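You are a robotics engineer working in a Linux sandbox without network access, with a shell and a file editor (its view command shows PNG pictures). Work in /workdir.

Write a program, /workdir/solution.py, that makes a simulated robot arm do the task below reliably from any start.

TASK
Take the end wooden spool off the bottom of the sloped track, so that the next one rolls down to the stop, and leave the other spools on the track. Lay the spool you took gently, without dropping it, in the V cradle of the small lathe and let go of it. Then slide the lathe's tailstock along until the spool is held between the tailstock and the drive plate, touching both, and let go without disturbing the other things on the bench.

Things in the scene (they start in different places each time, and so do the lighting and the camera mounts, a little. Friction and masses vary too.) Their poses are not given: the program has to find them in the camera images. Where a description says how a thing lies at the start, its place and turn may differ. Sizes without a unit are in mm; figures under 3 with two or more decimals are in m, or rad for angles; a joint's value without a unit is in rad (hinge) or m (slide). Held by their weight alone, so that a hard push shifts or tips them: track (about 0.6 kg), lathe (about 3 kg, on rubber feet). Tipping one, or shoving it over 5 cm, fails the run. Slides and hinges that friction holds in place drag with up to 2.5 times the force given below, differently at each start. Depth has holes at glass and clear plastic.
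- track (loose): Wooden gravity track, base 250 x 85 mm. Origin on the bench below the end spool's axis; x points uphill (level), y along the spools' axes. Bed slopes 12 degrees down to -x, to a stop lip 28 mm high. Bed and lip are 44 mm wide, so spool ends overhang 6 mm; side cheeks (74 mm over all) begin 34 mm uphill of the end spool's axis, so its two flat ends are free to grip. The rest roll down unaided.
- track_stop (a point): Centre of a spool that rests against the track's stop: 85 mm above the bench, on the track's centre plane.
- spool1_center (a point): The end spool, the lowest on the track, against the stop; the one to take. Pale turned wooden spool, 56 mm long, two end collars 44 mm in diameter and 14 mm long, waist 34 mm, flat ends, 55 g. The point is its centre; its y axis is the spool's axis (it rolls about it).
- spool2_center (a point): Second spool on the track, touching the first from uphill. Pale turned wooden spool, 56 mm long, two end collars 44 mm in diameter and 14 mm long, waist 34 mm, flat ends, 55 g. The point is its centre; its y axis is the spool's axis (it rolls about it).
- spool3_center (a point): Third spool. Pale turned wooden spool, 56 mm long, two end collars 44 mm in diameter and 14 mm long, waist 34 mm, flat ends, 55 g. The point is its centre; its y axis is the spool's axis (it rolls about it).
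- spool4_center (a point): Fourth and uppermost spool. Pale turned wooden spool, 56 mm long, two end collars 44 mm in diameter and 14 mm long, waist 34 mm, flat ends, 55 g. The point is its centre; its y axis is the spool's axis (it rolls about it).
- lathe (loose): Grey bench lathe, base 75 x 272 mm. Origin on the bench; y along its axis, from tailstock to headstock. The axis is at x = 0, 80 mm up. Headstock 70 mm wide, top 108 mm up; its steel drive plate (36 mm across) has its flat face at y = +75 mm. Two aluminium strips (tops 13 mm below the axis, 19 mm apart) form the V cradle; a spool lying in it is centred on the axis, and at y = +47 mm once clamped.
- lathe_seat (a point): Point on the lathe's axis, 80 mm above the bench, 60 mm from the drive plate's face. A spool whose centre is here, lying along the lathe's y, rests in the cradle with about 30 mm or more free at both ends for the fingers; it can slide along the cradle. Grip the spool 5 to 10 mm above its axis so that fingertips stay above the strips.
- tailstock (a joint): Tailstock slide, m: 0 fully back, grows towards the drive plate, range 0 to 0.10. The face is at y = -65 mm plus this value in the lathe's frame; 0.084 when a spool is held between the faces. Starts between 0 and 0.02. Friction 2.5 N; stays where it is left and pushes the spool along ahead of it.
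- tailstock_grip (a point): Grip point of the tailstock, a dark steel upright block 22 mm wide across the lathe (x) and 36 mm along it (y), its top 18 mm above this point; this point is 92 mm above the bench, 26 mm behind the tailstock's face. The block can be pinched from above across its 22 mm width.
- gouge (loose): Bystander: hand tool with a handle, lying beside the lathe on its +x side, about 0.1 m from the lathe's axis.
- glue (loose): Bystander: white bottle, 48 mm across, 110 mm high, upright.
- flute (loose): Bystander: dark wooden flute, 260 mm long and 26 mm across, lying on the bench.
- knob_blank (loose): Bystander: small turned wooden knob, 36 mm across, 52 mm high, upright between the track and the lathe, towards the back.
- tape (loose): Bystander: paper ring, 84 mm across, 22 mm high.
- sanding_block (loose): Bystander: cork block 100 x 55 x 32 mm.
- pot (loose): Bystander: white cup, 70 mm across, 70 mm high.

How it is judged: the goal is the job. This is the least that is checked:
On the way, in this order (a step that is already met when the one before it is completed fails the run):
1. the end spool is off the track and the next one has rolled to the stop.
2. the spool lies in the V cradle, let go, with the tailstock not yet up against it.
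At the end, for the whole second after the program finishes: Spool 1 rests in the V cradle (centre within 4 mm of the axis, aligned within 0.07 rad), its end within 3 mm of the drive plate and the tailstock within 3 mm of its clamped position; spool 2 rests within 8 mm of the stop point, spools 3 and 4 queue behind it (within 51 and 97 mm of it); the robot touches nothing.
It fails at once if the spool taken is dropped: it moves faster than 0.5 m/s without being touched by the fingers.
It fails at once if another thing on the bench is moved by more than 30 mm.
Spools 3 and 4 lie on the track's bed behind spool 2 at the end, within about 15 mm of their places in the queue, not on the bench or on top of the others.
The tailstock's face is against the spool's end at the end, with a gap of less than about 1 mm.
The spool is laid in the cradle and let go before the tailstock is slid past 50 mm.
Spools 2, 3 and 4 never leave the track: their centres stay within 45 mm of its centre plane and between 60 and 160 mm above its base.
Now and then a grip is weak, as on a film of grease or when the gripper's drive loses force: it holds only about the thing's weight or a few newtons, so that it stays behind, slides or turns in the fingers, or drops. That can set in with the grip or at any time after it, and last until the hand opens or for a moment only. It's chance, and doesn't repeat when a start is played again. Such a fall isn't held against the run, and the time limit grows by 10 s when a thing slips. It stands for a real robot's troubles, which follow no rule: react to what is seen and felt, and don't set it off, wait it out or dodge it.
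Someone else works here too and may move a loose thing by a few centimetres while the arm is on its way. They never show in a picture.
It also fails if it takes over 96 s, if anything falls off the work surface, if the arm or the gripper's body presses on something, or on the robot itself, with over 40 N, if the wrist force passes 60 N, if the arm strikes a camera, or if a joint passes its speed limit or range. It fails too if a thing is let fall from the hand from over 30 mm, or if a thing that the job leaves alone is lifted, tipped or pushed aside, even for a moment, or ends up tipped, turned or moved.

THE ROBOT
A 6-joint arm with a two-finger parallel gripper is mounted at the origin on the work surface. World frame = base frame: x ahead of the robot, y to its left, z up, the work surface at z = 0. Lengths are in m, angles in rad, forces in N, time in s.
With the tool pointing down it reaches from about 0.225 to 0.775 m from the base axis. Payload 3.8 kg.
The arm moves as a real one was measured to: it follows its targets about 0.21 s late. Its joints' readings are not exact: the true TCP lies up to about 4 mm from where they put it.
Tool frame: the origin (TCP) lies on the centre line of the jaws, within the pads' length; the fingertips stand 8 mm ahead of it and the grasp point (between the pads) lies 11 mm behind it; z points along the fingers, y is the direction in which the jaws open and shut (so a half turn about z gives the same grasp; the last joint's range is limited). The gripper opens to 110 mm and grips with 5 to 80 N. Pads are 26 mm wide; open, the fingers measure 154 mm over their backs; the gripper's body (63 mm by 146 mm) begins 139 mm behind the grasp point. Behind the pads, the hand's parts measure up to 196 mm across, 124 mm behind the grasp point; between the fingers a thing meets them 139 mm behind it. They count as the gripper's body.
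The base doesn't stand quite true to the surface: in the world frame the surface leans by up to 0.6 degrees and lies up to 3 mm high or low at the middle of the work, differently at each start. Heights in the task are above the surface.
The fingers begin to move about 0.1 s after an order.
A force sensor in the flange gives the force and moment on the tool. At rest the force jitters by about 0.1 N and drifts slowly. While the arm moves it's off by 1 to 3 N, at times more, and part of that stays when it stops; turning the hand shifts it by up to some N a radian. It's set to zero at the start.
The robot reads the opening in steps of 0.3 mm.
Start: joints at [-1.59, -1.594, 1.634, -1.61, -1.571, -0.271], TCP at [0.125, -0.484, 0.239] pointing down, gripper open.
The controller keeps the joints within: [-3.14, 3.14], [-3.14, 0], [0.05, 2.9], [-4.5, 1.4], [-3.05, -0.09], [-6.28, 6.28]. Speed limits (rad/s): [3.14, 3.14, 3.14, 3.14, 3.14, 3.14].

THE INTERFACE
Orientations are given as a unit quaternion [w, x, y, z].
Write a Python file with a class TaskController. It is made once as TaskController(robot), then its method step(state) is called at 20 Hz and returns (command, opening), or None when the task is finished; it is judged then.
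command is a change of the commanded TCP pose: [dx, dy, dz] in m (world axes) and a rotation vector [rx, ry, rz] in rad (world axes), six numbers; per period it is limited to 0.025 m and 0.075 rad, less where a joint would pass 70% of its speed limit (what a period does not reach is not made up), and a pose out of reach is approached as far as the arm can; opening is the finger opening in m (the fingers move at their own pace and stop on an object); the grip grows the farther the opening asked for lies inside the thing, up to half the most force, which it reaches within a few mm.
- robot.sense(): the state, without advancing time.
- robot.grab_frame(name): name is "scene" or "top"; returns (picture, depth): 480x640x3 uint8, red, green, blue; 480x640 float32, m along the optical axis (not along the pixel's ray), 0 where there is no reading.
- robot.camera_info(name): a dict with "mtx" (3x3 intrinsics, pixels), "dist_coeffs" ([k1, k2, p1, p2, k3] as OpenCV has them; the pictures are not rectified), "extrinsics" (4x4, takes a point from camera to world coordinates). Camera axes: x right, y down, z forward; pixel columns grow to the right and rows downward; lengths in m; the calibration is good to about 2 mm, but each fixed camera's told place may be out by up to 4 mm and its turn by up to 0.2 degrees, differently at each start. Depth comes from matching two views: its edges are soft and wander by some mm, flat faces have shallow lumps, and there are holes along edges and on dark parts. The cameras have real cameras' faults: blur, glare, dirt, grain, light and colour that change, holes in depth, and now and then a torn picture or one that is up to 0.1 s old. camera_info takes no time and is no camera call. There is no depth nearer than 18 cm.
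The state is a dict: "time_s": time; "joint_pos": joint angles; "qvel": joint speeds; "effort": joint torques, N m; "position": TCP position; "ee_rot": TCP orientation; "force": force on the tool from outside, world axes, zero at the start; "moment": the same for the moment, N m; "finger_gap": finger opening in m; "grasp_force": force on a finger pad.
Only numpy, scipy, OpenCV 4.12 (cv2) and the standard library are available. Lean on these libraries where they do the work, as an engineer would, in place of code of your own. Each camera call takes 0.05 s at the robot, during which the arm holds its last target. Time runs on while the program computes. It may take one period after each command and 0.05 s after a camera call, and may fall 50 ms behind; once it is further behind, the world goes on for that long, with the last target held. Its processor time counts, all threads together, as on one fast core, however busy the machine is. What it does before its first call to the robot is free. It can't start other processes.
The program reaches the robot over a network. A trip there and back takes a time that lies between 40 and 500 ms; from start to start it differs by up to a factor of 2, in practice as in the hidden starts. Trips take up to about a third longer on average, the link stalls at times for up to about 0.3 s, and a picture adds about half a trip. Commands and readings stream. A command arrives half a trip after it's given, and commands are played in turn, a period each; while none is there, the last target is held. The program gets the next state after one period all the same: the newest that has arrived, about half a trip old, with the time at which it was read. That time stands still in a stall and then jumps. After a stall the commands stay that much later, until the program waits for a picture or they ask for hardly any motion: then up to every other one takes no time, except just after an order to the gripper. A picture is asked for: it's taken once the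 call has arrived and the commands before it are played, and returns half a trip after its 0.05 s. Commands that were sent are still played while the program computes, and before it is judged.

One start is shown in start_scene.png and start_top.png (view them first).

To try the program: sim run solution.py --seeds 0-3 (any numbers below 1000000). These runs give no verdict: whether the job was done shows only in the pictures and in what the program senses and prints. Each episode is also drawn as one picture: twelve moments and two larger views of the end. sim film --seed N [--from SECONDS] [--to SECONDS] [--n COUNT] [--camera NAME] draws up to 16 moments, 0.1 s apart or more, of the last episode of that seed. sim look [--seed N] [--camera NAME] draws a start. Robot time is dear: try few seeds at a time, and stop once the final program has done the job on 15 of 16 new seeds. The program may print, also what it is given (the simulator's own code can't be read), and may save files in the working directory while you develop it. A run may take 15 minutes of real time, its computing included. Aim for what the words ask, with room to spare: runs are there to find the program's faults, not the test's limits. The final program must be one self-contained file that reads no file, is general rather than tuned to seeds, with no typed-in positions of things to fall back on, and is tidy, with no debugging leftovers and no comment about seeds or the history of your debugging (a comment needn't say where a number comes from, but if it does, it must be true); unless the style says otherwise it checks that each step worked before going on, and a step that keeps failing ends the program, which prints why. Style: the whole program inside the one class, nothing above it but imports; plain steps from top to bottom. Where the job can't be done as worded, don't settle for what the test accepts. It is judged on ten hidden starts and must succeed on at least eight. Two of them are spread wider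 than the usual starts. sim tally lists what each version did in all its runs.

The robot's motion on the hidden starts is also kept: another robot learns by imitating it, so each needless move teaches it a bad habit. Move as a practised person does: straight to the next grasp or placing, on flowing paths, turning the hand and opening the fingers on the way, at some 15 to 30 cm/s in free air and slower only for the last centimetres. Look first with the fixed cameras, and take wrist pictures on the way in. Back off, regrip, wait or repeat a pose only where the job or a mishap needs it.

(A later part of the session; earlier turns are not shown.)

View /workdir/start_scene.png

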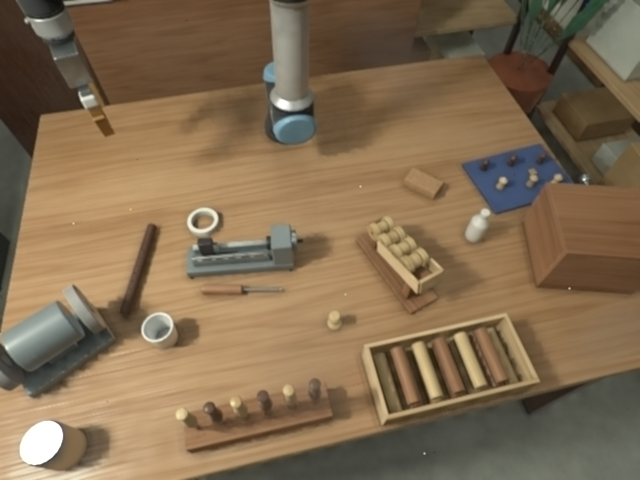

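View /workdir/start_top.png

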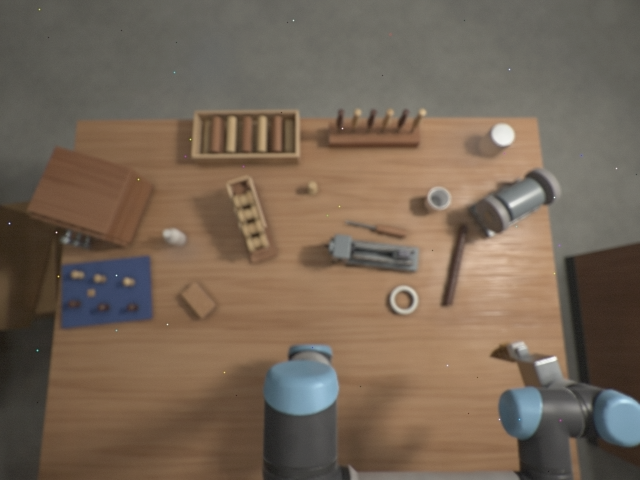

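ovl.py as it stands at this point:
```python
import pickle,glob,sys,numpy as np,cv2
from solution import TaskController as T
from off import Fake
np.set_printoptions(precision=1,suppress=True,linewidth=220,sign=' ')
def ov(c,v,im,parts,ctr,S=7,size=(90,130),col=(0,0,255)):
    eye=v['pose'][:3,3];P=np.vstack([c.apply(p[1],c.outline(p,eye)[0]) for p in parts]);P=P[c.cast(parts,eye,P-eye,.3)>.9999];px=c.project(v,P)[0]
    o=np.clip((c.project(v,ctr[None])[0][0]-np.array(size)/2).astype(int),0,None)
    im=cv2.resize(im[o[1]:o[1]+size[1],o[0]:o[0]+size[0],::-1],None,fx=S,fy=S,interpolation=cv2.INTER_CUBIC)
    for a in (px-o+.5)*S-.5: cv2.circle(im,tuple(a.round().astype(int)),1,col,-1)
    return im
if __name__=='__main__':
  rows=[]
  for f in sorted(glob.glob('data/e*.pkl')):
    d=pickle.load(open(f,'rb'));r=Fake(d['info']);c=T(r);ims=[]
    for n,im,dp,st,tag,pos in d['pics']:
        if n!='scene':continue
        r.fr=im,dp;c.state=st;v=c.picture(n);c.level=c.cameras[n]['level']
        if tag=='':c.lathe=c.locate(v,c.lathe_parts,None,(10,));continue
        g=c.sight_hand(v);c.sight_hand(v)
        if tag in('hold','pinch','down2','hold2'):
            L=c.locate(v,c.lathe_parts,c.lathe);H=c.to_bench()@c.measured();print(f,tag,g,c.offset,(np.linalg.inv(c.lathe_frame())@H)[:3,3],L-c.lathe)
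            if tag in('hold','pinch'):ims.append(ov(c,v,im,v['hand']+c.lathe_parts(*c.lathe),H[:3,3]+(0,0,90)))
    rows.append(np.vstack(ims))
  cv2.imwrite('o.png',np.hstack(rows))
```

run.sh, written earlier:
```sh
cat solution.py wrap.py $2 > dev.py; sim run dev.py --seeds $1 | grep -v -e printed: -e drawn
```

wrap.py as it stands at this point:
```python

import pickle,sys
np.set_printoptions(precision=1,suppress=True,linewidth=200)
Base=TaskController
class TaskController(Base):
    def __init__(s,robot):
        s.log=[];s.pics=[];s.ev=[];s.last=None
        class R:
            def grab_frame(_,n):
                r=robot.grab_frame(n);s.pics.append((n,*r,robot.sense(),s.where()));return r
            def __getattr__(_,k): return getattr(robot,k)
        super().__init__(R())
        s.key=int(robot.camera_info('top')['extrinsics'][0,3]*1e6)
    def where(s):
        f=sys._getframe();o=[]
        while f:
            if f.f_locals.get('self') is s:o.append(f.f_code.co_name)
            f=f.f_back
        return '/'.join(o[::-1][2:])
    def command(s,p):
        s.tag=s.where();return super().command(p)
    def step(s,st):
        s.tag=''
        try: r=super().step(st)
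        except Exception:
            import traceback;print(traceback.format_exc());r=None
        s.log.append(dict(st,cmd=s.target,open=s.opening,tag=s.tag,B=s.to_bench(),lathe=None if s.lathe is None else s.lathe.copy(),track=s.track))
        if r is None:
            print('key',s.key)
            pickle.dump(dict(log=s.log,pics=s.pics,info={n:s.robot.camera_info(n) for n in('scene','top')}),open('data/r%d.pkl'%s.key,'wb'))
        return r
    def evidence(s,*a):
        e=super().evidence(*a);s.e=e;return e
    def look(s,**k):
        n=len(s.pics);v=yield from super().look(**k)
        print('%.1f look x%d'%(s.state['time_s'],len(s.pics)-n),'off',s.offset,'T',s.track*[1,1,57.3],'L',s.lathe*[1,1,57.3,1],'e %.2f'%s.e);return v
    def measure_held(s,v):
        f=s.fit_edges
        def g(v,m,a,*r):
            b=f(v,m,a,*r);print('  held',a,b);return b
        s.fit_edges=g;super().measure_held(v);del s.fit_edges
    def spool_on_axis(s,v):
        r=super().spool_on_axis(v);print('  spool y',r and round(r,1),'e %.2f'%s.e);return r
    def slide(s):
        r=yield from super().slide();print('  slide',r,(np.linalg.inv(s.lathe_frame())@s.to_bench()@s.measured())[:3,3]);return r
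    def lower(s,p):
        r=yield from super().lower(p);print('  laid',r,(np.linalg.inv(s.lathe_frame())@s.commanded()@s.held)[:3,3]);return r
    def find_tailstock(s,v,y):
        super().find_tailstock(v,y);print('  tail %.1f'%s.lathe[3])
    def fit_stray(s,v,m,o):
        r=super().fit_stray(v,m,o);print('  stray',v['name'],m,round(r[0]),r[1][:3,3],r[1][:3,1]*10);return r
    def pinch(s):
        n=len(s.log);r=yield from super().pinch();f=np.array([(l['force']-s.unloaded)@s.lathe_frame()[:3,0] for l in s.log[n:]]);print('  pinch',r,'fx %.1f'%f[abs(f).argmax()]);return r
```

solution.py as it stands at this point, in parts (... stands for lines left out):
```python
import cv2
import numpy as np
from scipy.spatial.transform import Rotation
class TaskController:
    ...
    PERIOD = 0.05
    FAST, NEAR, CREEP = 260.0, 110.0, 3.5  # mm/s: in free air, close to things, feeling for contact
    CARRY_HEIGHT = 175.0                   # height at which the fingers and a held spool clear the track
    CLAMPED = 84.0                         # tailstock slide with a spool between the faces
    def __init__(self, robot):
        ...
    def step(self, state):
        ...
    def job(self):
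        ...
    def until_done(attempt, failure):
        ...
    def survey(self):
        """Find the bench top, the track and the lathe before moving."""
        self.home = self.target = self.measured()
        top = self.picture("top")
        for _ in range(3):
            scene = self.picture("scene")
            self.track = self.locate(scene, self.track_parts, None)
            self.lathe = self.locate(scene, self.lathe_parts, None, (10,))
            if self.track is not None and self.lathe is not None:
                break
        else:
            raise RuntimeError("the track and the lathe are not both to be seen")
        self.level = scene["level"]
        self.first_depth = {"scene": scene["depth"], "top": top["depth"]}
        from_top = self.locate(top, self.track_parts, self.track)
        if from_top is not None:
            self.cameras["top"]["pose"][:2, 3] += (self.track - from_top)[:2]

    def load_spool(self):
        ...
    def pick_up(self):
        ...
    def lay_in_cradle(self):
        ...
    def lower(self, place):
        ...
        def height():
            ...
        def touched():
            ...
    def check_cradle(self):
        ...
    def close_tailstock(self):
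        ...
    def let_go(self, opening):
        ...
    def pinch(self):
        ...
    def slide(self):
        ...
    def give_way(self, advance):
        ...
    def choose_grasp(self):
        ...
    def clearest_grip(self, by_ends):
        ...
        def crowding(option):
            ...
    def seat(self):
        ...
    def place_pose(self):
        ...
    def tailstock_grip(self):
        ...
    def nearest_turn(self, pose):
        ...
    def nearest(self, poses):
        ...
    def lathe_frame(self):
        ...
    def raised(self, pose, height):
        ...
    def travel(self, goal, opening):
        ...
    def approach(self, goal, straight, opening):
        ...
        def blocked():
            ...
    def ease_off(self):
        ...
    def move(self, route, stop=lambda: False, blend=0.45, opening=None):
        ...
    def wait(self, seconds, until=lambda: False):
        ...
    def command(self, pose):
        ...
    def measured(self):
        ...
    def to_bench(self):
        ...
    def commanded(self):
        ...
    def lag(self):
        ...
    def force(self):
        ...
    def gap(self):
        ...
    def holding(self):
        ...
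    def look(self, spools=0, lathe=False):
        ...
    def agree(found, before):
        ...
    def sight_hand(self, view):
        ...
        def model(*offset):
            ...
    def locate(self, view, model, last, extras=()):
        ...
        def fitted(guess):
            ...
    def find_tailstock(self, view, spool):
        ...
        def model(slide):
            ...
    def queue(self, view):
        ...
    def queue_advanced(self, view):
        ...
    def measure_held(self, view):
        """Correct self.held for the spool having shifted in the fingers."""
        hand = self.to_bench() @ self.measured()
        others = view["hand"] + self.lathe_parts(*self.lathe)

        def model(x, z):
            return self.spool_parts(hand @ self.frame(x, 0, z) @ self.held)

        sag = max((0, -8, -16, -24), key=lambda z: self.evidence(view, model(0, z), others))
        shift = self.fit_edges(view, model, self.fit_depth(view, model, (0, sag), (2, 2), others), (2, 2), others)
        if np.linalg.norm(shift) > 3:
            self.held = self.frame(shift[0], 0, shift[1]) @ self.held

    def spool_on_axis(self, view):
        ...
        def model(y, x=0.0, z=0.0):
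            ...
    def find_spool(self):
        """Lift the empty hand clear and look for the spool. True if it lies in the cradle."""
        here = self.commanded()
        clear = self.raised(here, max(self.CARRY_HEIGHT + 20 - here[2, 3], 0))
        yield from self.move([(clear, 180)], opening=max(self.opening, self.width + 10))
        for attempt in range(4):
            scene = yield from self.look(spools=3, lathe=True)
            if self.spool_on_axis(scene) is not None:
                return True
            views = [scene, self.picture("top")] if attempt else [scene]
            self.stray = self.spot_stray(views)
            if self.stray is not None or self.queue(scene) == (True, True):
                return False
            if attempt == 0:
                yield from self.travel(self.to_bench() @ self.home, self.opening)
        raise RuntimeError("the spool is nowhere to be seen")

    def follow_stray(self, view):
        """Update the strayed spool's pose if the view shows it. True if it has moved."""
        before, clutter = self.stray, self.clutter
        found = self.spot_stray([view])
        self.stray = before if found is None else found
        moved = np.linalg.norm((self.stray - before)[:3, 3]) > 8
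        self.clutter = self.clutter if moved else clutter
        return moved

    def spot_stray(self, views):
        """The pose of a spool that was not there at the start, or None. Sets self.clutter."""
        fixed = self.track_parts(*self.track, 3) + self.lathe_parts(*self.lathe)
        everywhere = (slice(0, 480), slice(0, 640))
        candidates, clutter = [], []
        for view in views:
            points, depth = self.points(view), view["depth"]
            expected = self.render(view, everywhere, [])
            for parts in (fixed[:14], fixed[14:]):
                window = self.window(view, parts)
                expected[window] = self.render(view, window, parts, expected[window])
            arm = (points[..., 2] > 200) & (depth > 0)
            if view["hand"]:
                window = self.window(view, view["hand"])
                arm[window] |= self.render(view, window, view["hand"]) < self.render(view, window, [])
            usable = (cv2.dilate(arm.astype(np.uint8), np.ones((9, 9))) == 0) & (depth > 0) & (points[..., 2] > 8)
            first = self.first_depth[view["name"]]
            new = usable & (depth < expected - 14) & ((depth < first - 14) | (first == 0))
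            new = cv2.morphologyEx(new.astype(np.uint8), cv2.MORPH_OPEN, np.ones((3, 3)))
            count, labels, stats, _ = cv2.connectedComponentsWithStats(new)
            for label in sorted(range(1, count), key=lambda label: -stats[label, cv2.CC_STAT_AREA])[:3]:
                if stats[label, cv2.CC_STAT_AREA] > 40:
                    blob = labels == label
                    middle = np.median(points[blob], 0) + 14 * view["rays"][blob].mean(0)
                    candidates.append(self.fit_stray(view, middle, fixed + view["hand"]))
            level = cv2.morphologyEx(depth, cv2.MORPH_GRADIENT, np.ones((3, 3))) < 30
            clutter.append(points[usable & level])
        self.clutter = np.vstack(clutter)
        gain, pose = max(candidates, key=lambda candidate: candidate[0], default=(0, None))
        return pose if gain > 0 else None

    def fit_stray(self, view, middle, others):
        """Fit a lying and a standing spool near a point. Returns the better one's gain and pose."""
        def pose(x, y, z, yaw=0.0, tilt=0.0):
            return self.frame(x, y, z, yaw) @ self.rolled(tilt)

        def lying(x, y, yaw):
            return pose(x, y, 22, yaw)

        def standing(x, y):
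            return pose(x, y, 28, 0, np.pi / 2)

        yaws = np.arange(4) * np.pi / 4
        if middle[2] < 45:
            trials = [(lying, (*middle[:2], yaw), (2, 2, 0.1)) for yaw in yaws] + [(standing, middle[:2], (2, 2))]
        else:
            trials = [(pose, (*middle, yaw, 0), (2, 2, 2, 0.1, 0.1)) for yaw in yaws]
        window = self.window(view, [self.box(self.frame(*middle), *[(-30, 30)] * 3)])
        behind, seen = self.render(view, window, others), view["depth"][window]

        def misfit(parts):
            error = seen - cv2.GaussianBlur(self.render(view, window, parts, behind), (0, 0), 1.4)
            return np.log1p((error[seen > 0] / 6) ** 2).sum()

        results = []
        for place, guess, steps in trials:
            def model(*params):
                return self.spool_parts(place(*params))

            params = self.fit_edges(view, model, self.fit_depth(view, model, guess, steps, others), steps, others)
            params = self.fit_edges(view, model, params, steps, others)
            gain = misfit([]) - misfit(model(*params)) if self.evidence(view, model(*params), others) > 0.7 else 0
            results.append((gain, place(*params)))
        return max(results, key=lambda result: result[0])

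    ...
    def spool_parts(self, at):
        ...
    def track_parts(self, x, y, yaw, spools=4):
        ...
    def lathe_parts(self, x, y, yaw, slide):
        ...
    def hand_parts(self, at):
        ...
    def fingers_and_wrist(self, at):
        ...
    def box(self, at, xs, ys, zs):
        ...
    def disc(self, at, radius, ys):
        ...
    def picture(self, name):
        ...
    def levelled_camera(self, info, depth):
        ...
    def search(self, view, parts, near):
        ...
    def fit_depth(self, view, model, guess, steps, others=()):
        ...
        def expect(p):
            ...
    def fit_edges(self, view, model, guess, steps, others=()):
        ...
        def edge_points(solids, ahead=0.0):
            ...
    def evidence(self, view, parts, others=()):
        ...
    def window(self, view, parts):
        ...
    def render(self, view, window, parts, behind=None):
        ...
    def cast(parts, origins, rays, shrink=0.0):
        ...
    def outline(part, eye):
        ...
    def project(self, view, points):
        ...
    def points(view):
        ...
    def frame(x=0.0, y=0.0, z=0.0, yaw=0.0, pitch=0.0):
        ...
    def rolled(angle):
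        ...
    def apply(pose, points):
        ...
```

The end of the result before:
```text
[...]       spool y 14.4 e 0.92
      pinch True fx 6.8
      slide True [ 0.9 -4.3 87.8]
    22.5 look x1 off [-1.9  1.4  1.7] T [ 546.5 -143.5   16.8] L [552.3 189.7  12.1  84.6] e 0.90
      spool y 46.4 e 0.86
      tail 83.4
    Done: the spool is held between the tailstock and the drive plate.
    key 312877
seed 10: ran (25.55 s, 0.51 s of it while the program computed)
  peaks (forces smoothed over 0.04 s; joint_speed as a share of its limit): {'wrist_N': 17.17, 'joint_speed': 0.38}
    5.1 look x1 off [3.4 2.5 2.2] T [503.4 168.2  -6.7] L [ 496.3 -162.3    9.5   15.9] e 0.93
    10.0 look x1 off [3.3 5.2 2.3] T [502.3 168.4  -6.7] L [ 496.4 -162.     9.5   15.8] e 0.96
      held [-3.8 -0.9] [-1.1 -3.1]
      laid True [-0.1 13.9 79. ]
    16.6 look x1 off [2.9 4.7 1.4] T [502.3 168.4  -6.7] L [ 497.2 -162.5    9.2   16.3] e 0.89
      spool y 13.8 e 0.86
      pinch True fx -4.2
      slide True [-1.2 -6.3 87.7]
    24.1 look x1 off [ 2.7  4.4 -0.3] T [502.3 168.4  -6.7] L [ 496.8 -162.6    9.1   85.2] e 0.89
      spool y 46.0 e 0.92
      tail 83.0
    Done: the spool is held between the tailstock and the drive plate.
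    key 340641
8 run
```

```bash
cd /workdir; python3 - <<'E'
s=open('solution.py').read()
s=s.replace('''        shift = self.fit_edges(view, model, self.fit_depth(view, model, (0, sag), (2, 2), others), (2, 2), others)
        if np.linalg.norm(shift) > 3:''','''        shift = self.fit_depth(view, model, (0, sag), (2, 2), others)
        if np.linalg.norm(shift) > 5 and self.evidence(view, model(*shift), others) > 0.6:''')
open('solution.py','w').write(s)
s=open('wrap.py').read()
s=s.replace("f=s.fit_edges","f=s.fit_depth").replace("s.fit_edges=g","s.fit_depth=g").replace("del s.fit_edges","del s.fit_depth")
open('wrap.py','w').write(s)
E
cat > drop.py <<'E'

B2=TaskController
class TaskController(B2):
    n=0
    def step(s,st):
        r=super().step(st)
        if r is None: return r
        if 'lay_in_cradle/move' in s.tag or s.n: s.n+=1
        t0={311704:1,305845:9,302899:28,307085:20}.get(s.key,8+s.key%36)
        if s.n==t0:print('DROP at',s.commanded()[:3,3],t0)
        if t0<=s.n<t0+(12 if t0==1 else 5): return r[0],s.width/1000+.004
        return r
E
bash run.sh 0-3 drop.py
```

```text
seed 0: ran (32.81 s, 1.69 s of it while the program computed)
  peaks (forces smoothed over 0.04 s; joint_speed as a share of its limit): {'wrist_N': 1.39, 'joint_speed': 0.63}
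    4.7 look x1 off [-5.  -1.   3.7] T [435.7  77.3 -18.9] L [ 462.  -217.6    6.4    1. ] e 0.91
    DROP at [435.7  77.3  83.1] 1
    The spool slipped out of the fingers.
    9.0 look x1 off [-5.  -1.   2.2] T [435.7  77.3 -18.9] L [ 461.9 -217.6    6.3    0.9] e 0.95
      spool y None e 0.00
      stray scene [-746.8 -922.4   78. ] 1078 [-741.7 -923.7   77.9] [-5.  -8.5 -2. ]
      stray scene [-747.8 -896.8   32.6] 640 [-746.3 -892.2   22. ] [1.7 9.9 0. ]
      stray scene [ 861.1 -636.8   83.7] 2347 [ 854.5 -624.8   82.8] [ 3.1  9.5 -0.1]
    14.7 look x1 off [-4.7 -1.7 -0.2] T [435.5  77.3 -18.8] L [ 461.9 -217.6    6.3    0.9] e 0.84
      stray scene [161.1 109.5 147.7] 1812 [159.  101.2 157.1] [-2.3  7.3 -6.4]
      stray scene [-671.6   22.6   28.1] 0 [-678.    28.7   22. ] [-3.2  9.5  0. ]
      stray scene [-747.  -900.9   27. ] 693 [-747.2 -893.9   22. ] [-0.5 10.   0. ]
    21.6 look x1 off [-3.5  2.9  4.7] T [435.7  77.1 -18.8] L [ 461.9 -217.6    6.3    0.9] e 0.83
      stray scene [-750.9 -912.9   48.1] 776 [-747.3 -913.7   48.5] [ 1.1 -9.5  3. ]
      stray scene [-667.9   18.7   29.8] 480 [-671.1   15.4   28. ] [ 0.  0. 10.]
      stray scene [-677.9 -681.1  108.9] 1180 [-672.7 -677.5   96.5] [-3.5 -9.3 -1.2]
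    Stopped: the pictures do not show the hand and the work clearly
    key 311704
seed 1: ran (33.52 s, 1.93 s of it while the program computed)
  peaks (forces smoothed over 0.04 s; joint_speed as a share of its limit): {'wrist_N': 1.82, 'joint_speed': 0.64}
    4.2 look x1 off [-0.2 -3.8 -0.4] T [ 502.1 -113.6    8.9] L [496.3 224.4  -2.8  13.9] e 0.94
    DROP at [ 495.5 -114.7  116.1] 9
    The spool slipped out of the fingers.
    8.5 look x1 off [ 0.1 -3.  -0.8] T [ 501.5 -113.3    8.7] L [496.1 224.5  -3.   14. ] e 0.96
      spool y None e 0.01
      stray scene [ 94.3 125.5 151.2] 1744 [105.3 121.7 154.5] [-6.2 -7.5 -2.4]
      stray scene [-742.3 -887.2   83. ] 1397 [-740.5 -889.8   89.2] [ 1.8  9.8 -0.5]
      stray scene [ 487.6 -107.9  102.3] 848 [ 495.5 -111.5   99.1] [-1.   9.9  0.7]
    12.8 look x1 off [-0.1 -4.1 -0.1] T [ 501.6 -113.3    8.7] L [496.1 224.5  -3.   14. ] e 0.84
      stray scene [165.7  91.  144.3] 1785 [171.5  93.9 146.4] [-6.3  7.7 -1.4]
      stray scene [-737.4 -881.5   69.5] 1242 [-729.8 -876.3   79.2] [3.5 9.3 0.8]
      stray scene [-664.7   29.7   43.6] 0 [-669.1   32.1   22. ] [-3.1  9.5  0. ]
    16.8 look x1 off [-2.5 -2.4 -1.3] T [ 501.5 -113.4    8.7] L [496.1 224.5  -3.   14. ] e 0.83
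      stray scene [-742.6 -886.1   78.9] 1394 [-736.  -889.8   88.5] [-4.7 -8.5  2.3]
      stray scene [168.4 -84.4 142.7] 1776 [172.5 -85.2 148.2] [-6.2 -7.3 -2.8]
      stray scene [-662.3   29.4   45.1] 851 [-663.1   27.8   60.1] [-6.1 -7.7 -1.9]
    20.4 look x1 off [-0.4 -3.5  0.1] T [ 501.6 -112.9    8.5] L [496.1 224.5  -3.   14. ] e 0.81
      stray scene [-739.5 -884.5   79.3] 1383 [-734.  -881.9   85.1] [2.4 9.6 1.6]
      stray scene [  43.8 -201.6  144.9] 1493 [  43.4 -189.9  165.3] [-9.9 -0.2 -1.1]
      stray scene [482.2 -94.4 101.8] 0 [490.6 -96.1  98.6] [-1.3  9.7  2.2]
    23.7 look x1 off [-1.1 -2.7 -0.3] T [ 501.5 -113.2    8.6] L [496.1 224.5  -3.   14. ] e 0.83
      stray scene [-739.8 -885.9   85.3] 1434 [-735.  -887.4   93.3] [-4.4 -9.  -0. ]
      stray scene [ 485.5 -108.9  102.5] 923 [ 495.5 -111.6   99.2] [-1.1  9.9  0.6]
      stray scene [-667.9 -690.2  123.6] 1354 [-668.2 -684.2  126.6] [2.  7.8 5.9]
    Stopped: the pictures do not show the hand and the work clearly
    key 305845
seed 2: stopped at 40.86 s: the arm or the gripper's body pressed on something with over 40 N (40.86 s, 2.27 s of it while the program computed)
  peaks (forces smoothed over 0.04 s; joint_speed as a share of its limit): {'wrist_N': 46.96, 'joint_speed': 0.67}
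    5.1 look x1 off [-0.5 -0.2  1.9] T [410.7 214.7 -24.7] L [ 460.4 -280.7  -12.8   17.5] e 0.91
    DROP at [414.9  77.2 173. ] 28
    The spool slipped out of the fingers.
    10.2 look x1 off [-0.3  2.4 -0.1] T [409.7 215.5 -24.8] L [ 460.3 -280.8  -12.9   17.9] e 0.96
      spool y None e 0.01
      stray scene [110.3 115.  159.1] 1889 [112.5 113.3 167.5] [-0.2  8.7 -5. ]
      stray scene [465.1  43.5  18.3] 966 [464.9  42.8  22. ] [-3.3 -9.4  0. ]
      stray scene [-734.3 -885.4   55.6] 1018 [-732.5 -882.6   63.6] [-8.4  5.4  0.3]
    13.3 look x1 off [1.8 2.9 0.7] T [409.6 215.4 -24.8] L [ 460.3 -280.8  -12.9   17.9] e 0.92
      stray scene [463.6  44.7  20.5] 1153 [464.6  43.   22. ] [-3.3 -9.4  0. ]
      stray scene [-732.4 -886.3   60. ] 1011 [-728.4 -875.4   73.4] [-8.1  5.7  1.3]
      stray scene [-63.  128.9 158.2] 1540 [-61.9 129.3 178.4] [-8.9  2.5  3.9]
    16.5 look x1 off [ 0.9  0.2 -2.5] T [409.6 215.3 -24.7] L [ 460.3 -280.8  -12.9   17.9] e 0.93
      stray scene [103.1 122.6 160. ] 1821 [104.3 123.5 164.3] [-8.1 -5.7 -1.2]
      stray scene [463.9  42.8  19.6] 1033 [464.8  42.9  22. ] [-3.4 -9.4  0. ]
      stray scene [-733.4 -884.    60. ] 1027 [-735.3 -882.2   61.7] [ 3.7  9.3 -0.6]
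    18.5 look x1 off [0.9 0.5 1.6] T [409.5 215.2 -24.7] L [ 460.3 -280.8  -12.9   17.9] e 0.91
      stray scene [ 74.1 128.1 157.2] 1829 [ 70.9 123.1 164.5] [-2.3  9.3 -3. ]
      stray scene [463.6  44.9  20.3] 1120 [464.  44.  22.] [-3.9 -9.2  0. ]
      stray scene [ 809.6 -615.3   84.2] 3404 [ 826.3 -610.6   84.4] [-5.1 -7.6 -4. ]
    25.1 look x1 off [-1.5  4.9 -2.8] T [409.7 215.7 -24.9] L [ 460.3 -280.8  -12.9   17.9] e 0.92
      stray scene [463.8  45.4  20.1] 1004 [464.  44.  22.] [-3.9 -9.2  0. ]
      stray scene [-735.8 -885.3   51. ] 1015 [-732.7 -882.8   55.1] [3.4 9.4 0. ]
      stray scene [170.7 107.1 145.9] 1694 [167.8 102.9 163.3] [-9.8  2.1  0. ]
    31.5 look x1 off [ 0.4 -0.5  1.4] T [409.6 215.3 -24.7] L [ 460.3 -280.8  -12.9   17.9] e 0.92
      stray scene [462.2  44.2  20. ] 1100 [464.5  43.   22. ] [-3.3 -9.4  0. ]
      stray scene [-733.3 -884.9   58.2] 995 [-731.3 -879.6   62. ] [-8.5  5.2  0. ]
      stray scene [-38.6 120.2 155.4] 1531 [-27.8 113.6 165.1] [-5.4  8.3 -1.4]
    The fingers did not close on the spool.
    39.5 look x1 off [5.1 0.4 3.2] T [409.6 215.3 -24.7] L [ 460.2 -280.8  -12.9   17.9] e 0.95
      spool y None e 0.01
      stray scene [464.5  45.5  20. ] 1129 [464.5  43.   22. ] [-3.3 -9.4  0. ]
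      stray scene [-734.6 -888.8   55.7] 1009 [-732.5 -893.7   59.8] [-4.6 -8.7  1.7]
      stray scene [ 808.5 -614.7   84.2] 2521 [ 821.7 -608.1   82.9] [-3.5 -8.2 -4.6]
seed 3: stopped at 53.04 s: the arm or the gripper's body pressed on something with over 40 N (53.04 s, 2.63 s of it while the program computed)
  peaks (forces smoothed over 0.04 s; joint_speed as a share of its limit): {'wrist_N': 47.45, 'joint_speed': 0.69}
    3.8 look x1 off [-0.2 -0.8 -1.6] T [ 536.6 -204.4   24.8] L [580.  195.8 -10.    5.2] e 0.93
    DROP at [ 526.6 -169.6  172.8] 20
    The spool slipped out of the fingers.
    8.6 look x1 off [-0.3 -0.5 -1.5] T [ 536.2 -205.3   25.2] L [580.1 195.8 -10.    5.3] e 0.96
      spool y None e 0.00
      stray scene [-739.  -888.5   52.7] 1046 [-736.2 -884.2   56.5] [ 2.2  9.7 -0.7]
      stray scene [503.8 -96.6  19.8] 926 [503.8 -96.7  22. ] [-1.6  9.9  0. ]
      stray scene [ 818.7 -614.4   82.6] 3758 [ 827.8 -608.6   83.5] [-4.1 -8.7 -2.8]
    13.9 look x1 off [ 0.7  0.6 -2. ] T [ 536.2 -205.2   25.1] L [580.1 195.8 -10.    5.3] e 0.94
      stray scene [-736.6 -887.5   66.6] 1154 [-731.7 -883.1   80.8] [-4.8 -7.6  4.5]
      stray scene [502.9 -96.3  21.1] 1087 [503.3 -96.5  22. ] [-1.6  9.9  0. ]
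      stray scene [171.4 103.1 148.5] 1739 [174.3 102.9 163.5] [-7.8  5.9 -2. ]
    20.2 look x1 off [-2.  -1.6 -0.9] T [ 536.1 -205.3   25.1] L [580.1 195.8 -10.    5.3] e 0.94
      stray scene [503.2 -96.4  21.7] 1136 [503.6 -96.5  22. ] [-1.5  9.9  0. ]
      stray scene [-736.7 -888.4   49.5] 1072 [-729.5 -887.2   57.5] [1.4 9.9 0.7]
      stray scene [ 819.6 -617.4   84.2] 3362 [ 827.7 -609.8   84.8] [-4.3 -8.5 -3. ]
    26.6 look x1 off [ 0.9  0.9 -2.1] T [ 536.2 -205.2   25.1] L [580.1 195.8 -10.    5.3] e 0.93
      stray scene [501.7 -92.6  19.6] 1067 [503.7 -96.2  22. ] [-1.5  9.9  0. ]
      stray scene [-737.1 -887.8   51.8] 1048 [-731.3 -885.2   58. ] [1.6 9.6 2.2]
      stray scene [177.3  93.8 148.5] 1610 [174.1 101.7 162.8] [-7.8  6.  -1.8]
    33.0 look x1 off [-2.2 -1.2 -1.3] T [ 536.1 -205.3   25.1] L [580.1 195.8 -10.    5.3] e 0.93
      stray scene [ 501.8 -100.5   20.2] 1067 [503.5 -96.5  22. ] [-1.5  9.9  0. ]
      stray scene [ 592.8 -590.   102.5] 2904 [ 606.8 -591.6  122.3] [-7.1 -7.1  0.2]
      stray scene [ 858.7 -612.3   84.1] 3749 [ 855.1 -613.3   81.4] [-7.1 -7.  -0.8]
    39.4 look x1 off [ 1.   0.3 -2.9] T [ 535.9 -205.2   25.1] L [580.1 195.8 -10.    5.3] e 0.93
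      stray scene [502.9 -95.5  18.7] 1011 [503.2 -96.3  22. ] [-1.7  9.9  0. ]
      stray scene [-737.9 -889.2   57. ] 1080 [-733.  -886.8   63.1] [1.3 9.8 1.8]
      stray scene [ 817.9 -614.4   82.1] 3845 [ 829.  -607.6   81.9] [-4.6 -8.7 -1.8]
    The fingers did not close on the spool.
    46.4 look x1 off [ 0.8  1.3 -1.4] T [ 536.3 -205.3   25.1] L [580.  196.2  -9.9   5.1] e 0.95
      spool y None e 0.01
      stray scene [502.5 -95.7  20.6] 1207 [503.1 -96.6  22. ] [-1.7  9.9  0. ]
      stray scene [-738.  -889.5   55.9] 873 [-734.4 -890.2   55.8] [-5.5 -5.8  6. ]
      stray scene [ 818.6 -613.9   83.8] 3869 [ 827.5 -610.1   84.2] [-4.3 -8.4 -3.4]
    49.1 look x1 off [ 0.2  0.1 -3.1] T [ 536.1 -204.9   24.9] L [580.  196.2  -9.9   5.1] e 0.94
      stray scene [-735.9 -887.2   68.2] 1124 [-733.8 -885.2   77.7] [-4.9 -7.4  4.6]
      stray scene [505.6 -92.5  19.5] 891 [503.2 -98.   22. ] [-2.4  9.7  0. ]
      stray scene [177.   96.9 149.2] 1711 [176.8  86.4 169. ] [-9.8 -0.2 -1.7]
4 run
```

```bash
cd /workdir; python3 - <<'E'
s=open('solution.py').read()
def sub(a,b,new):
    global s
    i=s.index(a);j=s.index(b,i);s=s[:i]+new+s[j:]
sub("    def spot_stray","    def fit_stray",'''    def spot_stray(self, views, near=None):
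        """The pose of a spool that was not there at the start, or None. Sets self.clutter."""
        track, lathe = self.track_parts(*self.track, 3), self.lathe_parts(*self.lathe)
        candidates, clutter = [], []
        for view in views:
            points, depth = self.points(view), view["depth"]
            usable = self.work_area(view, points)
            expected = self.first_depth[view["name"]].copy()
            for parts in (track, lathe):
                window = self.window(view, parts)
                expected[window] = self.render(view, window, parts, expected[window])
            new = usable & (depth < expected - 14)
            if near is not None:
                new &= np.linalg.norm(points - near, axis=2) < 100
            new = cv2.morphologyEx(new.astype(np.uint8), cv2.MORPH_OPEN, np.ones((3, 3)))
            count, labels, stats, _ = cv2.connectedComponentsWithStats(new)
            areas = stats[:, cv2.CC_STAT_AREA]
            for label in sorted((i for i in range(1, count) if 30 < areas[i] < 1000), key=lambda i: -areas[i])[:3]:
                blob = labels == label
                middle = np.median(points[blob], 0) + 14 * view["rays"][blob].mean(0)
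                candidates.append(self.fit_stray(view, middle, track + lathe + view["hand"]))
            smooth = cv2.morphologyEx(depth, cv2.MORPH_GRADIENT, np.ones((3, 3))) < 30
            clutter.append(points[usable & smooth])
        self.clutter = np.vstack(clutter)
        score, pose = max(candidates, key=lambda candidate: candidate[0], default=(0, None))
        return pose if score > 0 else None

    def work_area(self, view, points):
        """The pixels that show something standing on the bench within reach, and not the robot."""
        robot = (points[..., 2] > 200) & (view["depth"] > 0)
        if view["hand"]:
            window = self.window(view, view["hand"])
            robot[window] |= self.render(view, window, view["hand"]) < self.render(view, window, [])
        radius = np.hypot(points[..., 0], points[..., 1])
        return ((cv2.dilate(robot.astype(np.uint8), np.ones((9, 9))) == 0) & (view["depth"] > 0)
                & (points[..., 0] > 0) & (radius > 210) & (radius < 790) & (points[..., 2] > 8))

''')
sub("            views = [scene","            if attempt == 0",'''            if self.queue(scene) == (True, True):
                # All four are on the track: the spool is back at the stop, or sits just above it.
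                self.stray = self.spot_stray([scene], np.r_[self.track[:2], 85])
                return False
            self.stray = self.spot_stray([scene, self.picture("top")] if attempt else [scene])
            if self.stray is not None:
                return False
''')
s=s.replace("found = self.spot_stray([view])","found = self.spot_stray([view])\n        if found is not None and np.linalg.norm((found - before)[:3, 3]) > 8:\n            found = self.spot_stray([view], before[:3, 3]) if False else found".split("\n")[0])
s=s.replace('''            gain = misfit([]) - misfit(model(*params)) if self.evidence(view, model(*params), others) > 0.7 else 0
            results.append((gain, place(*params)))''','''            shown = self.evidence(view, model(*params), others) > 0.7
            results.append((1 - misfit(model(*params)) / misfit([]) if shown else 0, place(*params)))''')
s=s.replace("Returns the better one's gain and pose.","Returns the best fit's score and pose.")
s=s.replace('''self.first_depth = {"scene": scene["depth"], "top": top["depth"]}''','''for view in (scene, top):
            nearest = cv2.erode(np.where(view["depth"] > 0, view["depth"], np.float32(1e4)), np.ones((7, 7)))
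            self.first_depth[view["name"]] = np.where(view["depth"] > 0, view["depth"], nearest)''')
open('solution.py','w').write(s)
E
sed -i 's/round(r\[0\])/round(r[0],2)/' wrap.py
cat > v.py <<'E'
from ovl import *
ims=[]
for k in (311704,305845,):
    d=pickle.load(open('data/r%d.pkl'%k,'rb'));print(k,len(d['pics']))
E
bash run.sh 0-3 drop.py
```

```text
seed 0: ran (31.92 s, 1.01 s of it while the program computed)
  peaks (forces smoothed over 0.04 s; joint_speed as a share of its limit): {'wrist_N': 16.06, 'joint_speed': 0.38}
    4.8 look x1 off [-5.4 -1.   3.3] T [435.9  77.4 -18.9] L [ 462.2 -217.7    6.4    1.2] e 0.91
    DROP at [435.8  77.5  83.1] 1
    The spool slipped out of the fingers.
    9.3 look x1 off [-5.  -1.2  2.3] T [435.9  77.3 -18.9] L [ 462.1 -217.8    6.4    1.1] e 0.96
      spool y None e 0.00
    11.0 look x1 off [-5.6 -1.   3.2] T [436.   77.3 -18.9] L [ 462.1 -217.8    6.4    1.1] e 0.91
    16.0 look x1 off [-6.  -0.6  1.7] T [434.9  77.6 -18.9] L [ 462.1 -217.4    6.3    0.7] e 0.97
      held (0, 0) [-3.6  1.5]
      laid True [ 0.1 10.1 79.9]
    22.1 look x1 off [-5.5  0.   0.5] T [434.9  77.6 -18.9] L [ 462.9 -217.4    6.1    0.5] e 0.89
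      spool y 10.9 e 0.88
      pinch True fx 5.9
      slide True [ 0.4 -7.  87.7]
    30.4 look x1 off [-5.2 -1.2  0.8] T [434.9  77.6 -18.9] L [ 462.5 -217.8    6.    84.5] e 0.89
      spool y 46.4 e 0.89
      tail 83.4
    Done: the spool is held between the tailstock and the drive plate.
    key 311704
seed 1: ran (31.57 s, 1.13 s of it while the program computed)
  peaks (forces smoothed over 0.04 s; joint_speed as a share of its limit): {'wrist_N': 16.56, 'joint_speed': 0.37}
    4.3 look x1 off [-1.  -3.9 -1.5] T [ 502.1 -113.5    8.8] L [496.3 224.4  -2.8  13.9] e 0.93
    DROP at [ 495.6 -114.6  116.1] 9
    The spool slipped out of the fingers.
    8.6 look x1 off [-0.3 -2.9 -1.4] T [ 501.8 -113.6    8.8] L [496.2 224.3  -3.   13.8] e 0.96
      spool y None e 0.02
      stray scene [ 486.2 -110.1  103. ] 0.38 [ 494.8 -111.7   99.5] [-1.1  9.9  0.6]
    10.3 look x1 off [-0.2 -2.7 -0.4] T [ 501.8 -113.4    8.7] L [496.2 224.3  -3.   13.8] e 0.85
      stray scene [ 486.1 -107.3  103. ] 0.43 [ 494.8 -111.6   99.6] [-1.1  9.9  0.7]
    16.4 look x1 off [-1.8 -3.1 -3. ] T [ 501.4 -113.8    8.8] L [495.8 224.3  -2.6  13.9] e 0.95
      held (0, 0) [1.5 1.8]
      laid True [-0.1 13.5 78.7]
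    22.7 look x1 off [-1.8 -2.3 -2.5] T [ 501.4 -113.8    8.8] L [497.3 223.9  -3.1  13.5] e 0.88
      spool y 12.3 e 0.86
      pinch True fx -4.2
      slide True [-1.4 -8.8 87.9]
    30.1 look x1 off [ 0.  -3.4 -2.2] T [ 501.4 -113.8    8.8] L [496.6 224.4  -3.2  86. ] e 0.90
      spool y 46.0 e 0.94
      tail 83.0
    Done: the spool is held between the tailstock and the drive plate.
    key 305845
seed 2: ran (36.33 s, 2.89 s of it while the program computed)
  peaks (forces smoothed over 0.04 s; joint_speed as a share of its limit): {'wrist_N': 2.01, 'joint_speed': 0.45}
    5.4 look x1 off [-0.7  0.4  2.5] T [569.6 141.8 155.5] L [ 460.4 -280.7  -12.8   17.5] e 0.03
    The fingers did not close on the spool.
    9.5 look x1 off [-0.3  0.2  1.2] T [569.4 143.1 156.8] L [ 460.4 -280.5  -12.8   17.5] e 0.94
      spool y None e 0.00
    15.2 look x4 off [ 2.2  4.6 -2.3] T [569.4 140.9 154.4] L [ 460.4 -280.8  -12.8   17.7] e 0.93
      spool y None e 0.04
    16.0 look x1 off [ 2.4  4.7 -1.9] T [569.1 141.  154.4] L [ 460.3 -281.1  -12.9   18.2] e 0.94
      spool y None e 0.06
    16.8 look x1 off [ 1.5  4.4 -2.6] T [569.2 141.2 154.5] L [ 460.4 -280.8  -12.9   17.7] e 0.95
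      spool y None e 0.02
      stray scene [ 553.6 -552.   125.9] 0.34 [ 572.1 -555.1  134.8] [-8.8 -4.6 -1.4]
    20.4 look x1 off [-1.6  4.  -4. ] T [568.8 141.4 154.4] L [ 460.4 -280.8  -12.9   17.7] e 0.68
      stray scene [189.4  76.1 156.4] 0.23 [187.6  77.9 169.3] [-9.4  3.2  1.3]
    24.6 look x1 off [-0.3  0.2  0.4] T [569.1 140.9 154.5] L [ 460.4 -280.8  -12.9   17.7] e 0.64
      stray scene [ 629.3 -389.    22.3] 0 [ 631.  -399.3   22. ] [-3.6  9.3  0. ]
      stray scene [ 548.6 -556.4   50.2] 0 [ 560.5 -562.5   67.1] [ 5.1  7.6 -3.9]
    The fingers did not close on the spool.
    29.1 look x1 off [-0.9  1.3 -0. ] T [569.3 140.7 154.4] L [ 460.4 -280.6  -12.8   17.6] e 0.94
      spool y None e 0.07
    32.9 look x1 off [ 1.5  4.5 -2.7] T [569.3 141.  154.4] L [ 460.3 -280.8  -12.9   17.8] e 0.95
      spool y None e 0.02
    33.6 look x1 off [ 2.7  4.8 -2.1] T [569.  141.  154.3] L [ 460.3 -280.8  -13.    17.7] e 0.93
      spool y None e 0.01
    34.4 look x1 off [ 1.5  4.4 -2.8] T [568.8 141.1 154.4] L [ 460.3 -280.9  -12.9   17.9] e 0.94
      spool y None e 0.02
    Stopped: the spool is nowhere to be seen
    key 302899
seed 3: ran (31.14 s, 1.11 s of it while the program computed)
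  peaks (forces smoothed over 0.04 s; joint_speed as a share of its limit): {'wrist_N': 12.81, 'joint_speed': 0.47}
    4.2 look x1 off [ 0.5 -0.6 -1.2] T [ 536.3 -204.5   24.9] L [579.7 195.8  -9.9   5.3] e 0.94
    DROP at [ 526.3 -169.7  172.8] 20
    The spool slipped out of the fingers.
    8.9 look x1 off [-1.  -0.4 -2.6] T [ 535.8 -205.3   25.1] L [579.9 195.9  -9.9   5.2] e 0.96
      spool y None e 0.00
      stray scene [ 512.8 -124.6   22.4] 0.56 [ 512.  -124.9   22. ] [-2.4  9.7  0. ]
    11.6 look x1 off [-1.6 -0.3 -3.4] T [ 535.8 -205.3   25.2] L [579.9 195.9  -9.9   5.2] e 0.92
      stray scene [ 513.8 -116.8   23.8] 0.47 [ 511.9 -125.    22. ] [-2.4  9.7  0. ]
    18.1 look x1 off [-1.4  0.2 -1.3] T [ 535.8 -205.3   25.2] L [579.8 196.3 -10.    4.9] e 0.95
      held (0, -8) [ 3.  -3.7]
      laid True [-0.1 11.2 84.5]
    22.1 look x1 off [-0.8  0.3 -1.4] T [ 535.8 -205.3   25.2] L [579.9 195.4  -9.8   5.9] e 0.88
      spool y 11.1 e 0.88
      pinch True fx -4.4
      slide True [-0.8 -6.4 88.1]
    29.7 look x1 off [-0.5 -0.2 -1.6] T [ 535.8 -205.3   25.2] L [579.6 195.9 -10.2  84.6] e 0.91
      spool y 46.3 e 0.92
      tail 83.3
    Done: the spool is held between the tailstock and the drive plate.
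    key 307085
4 run
```

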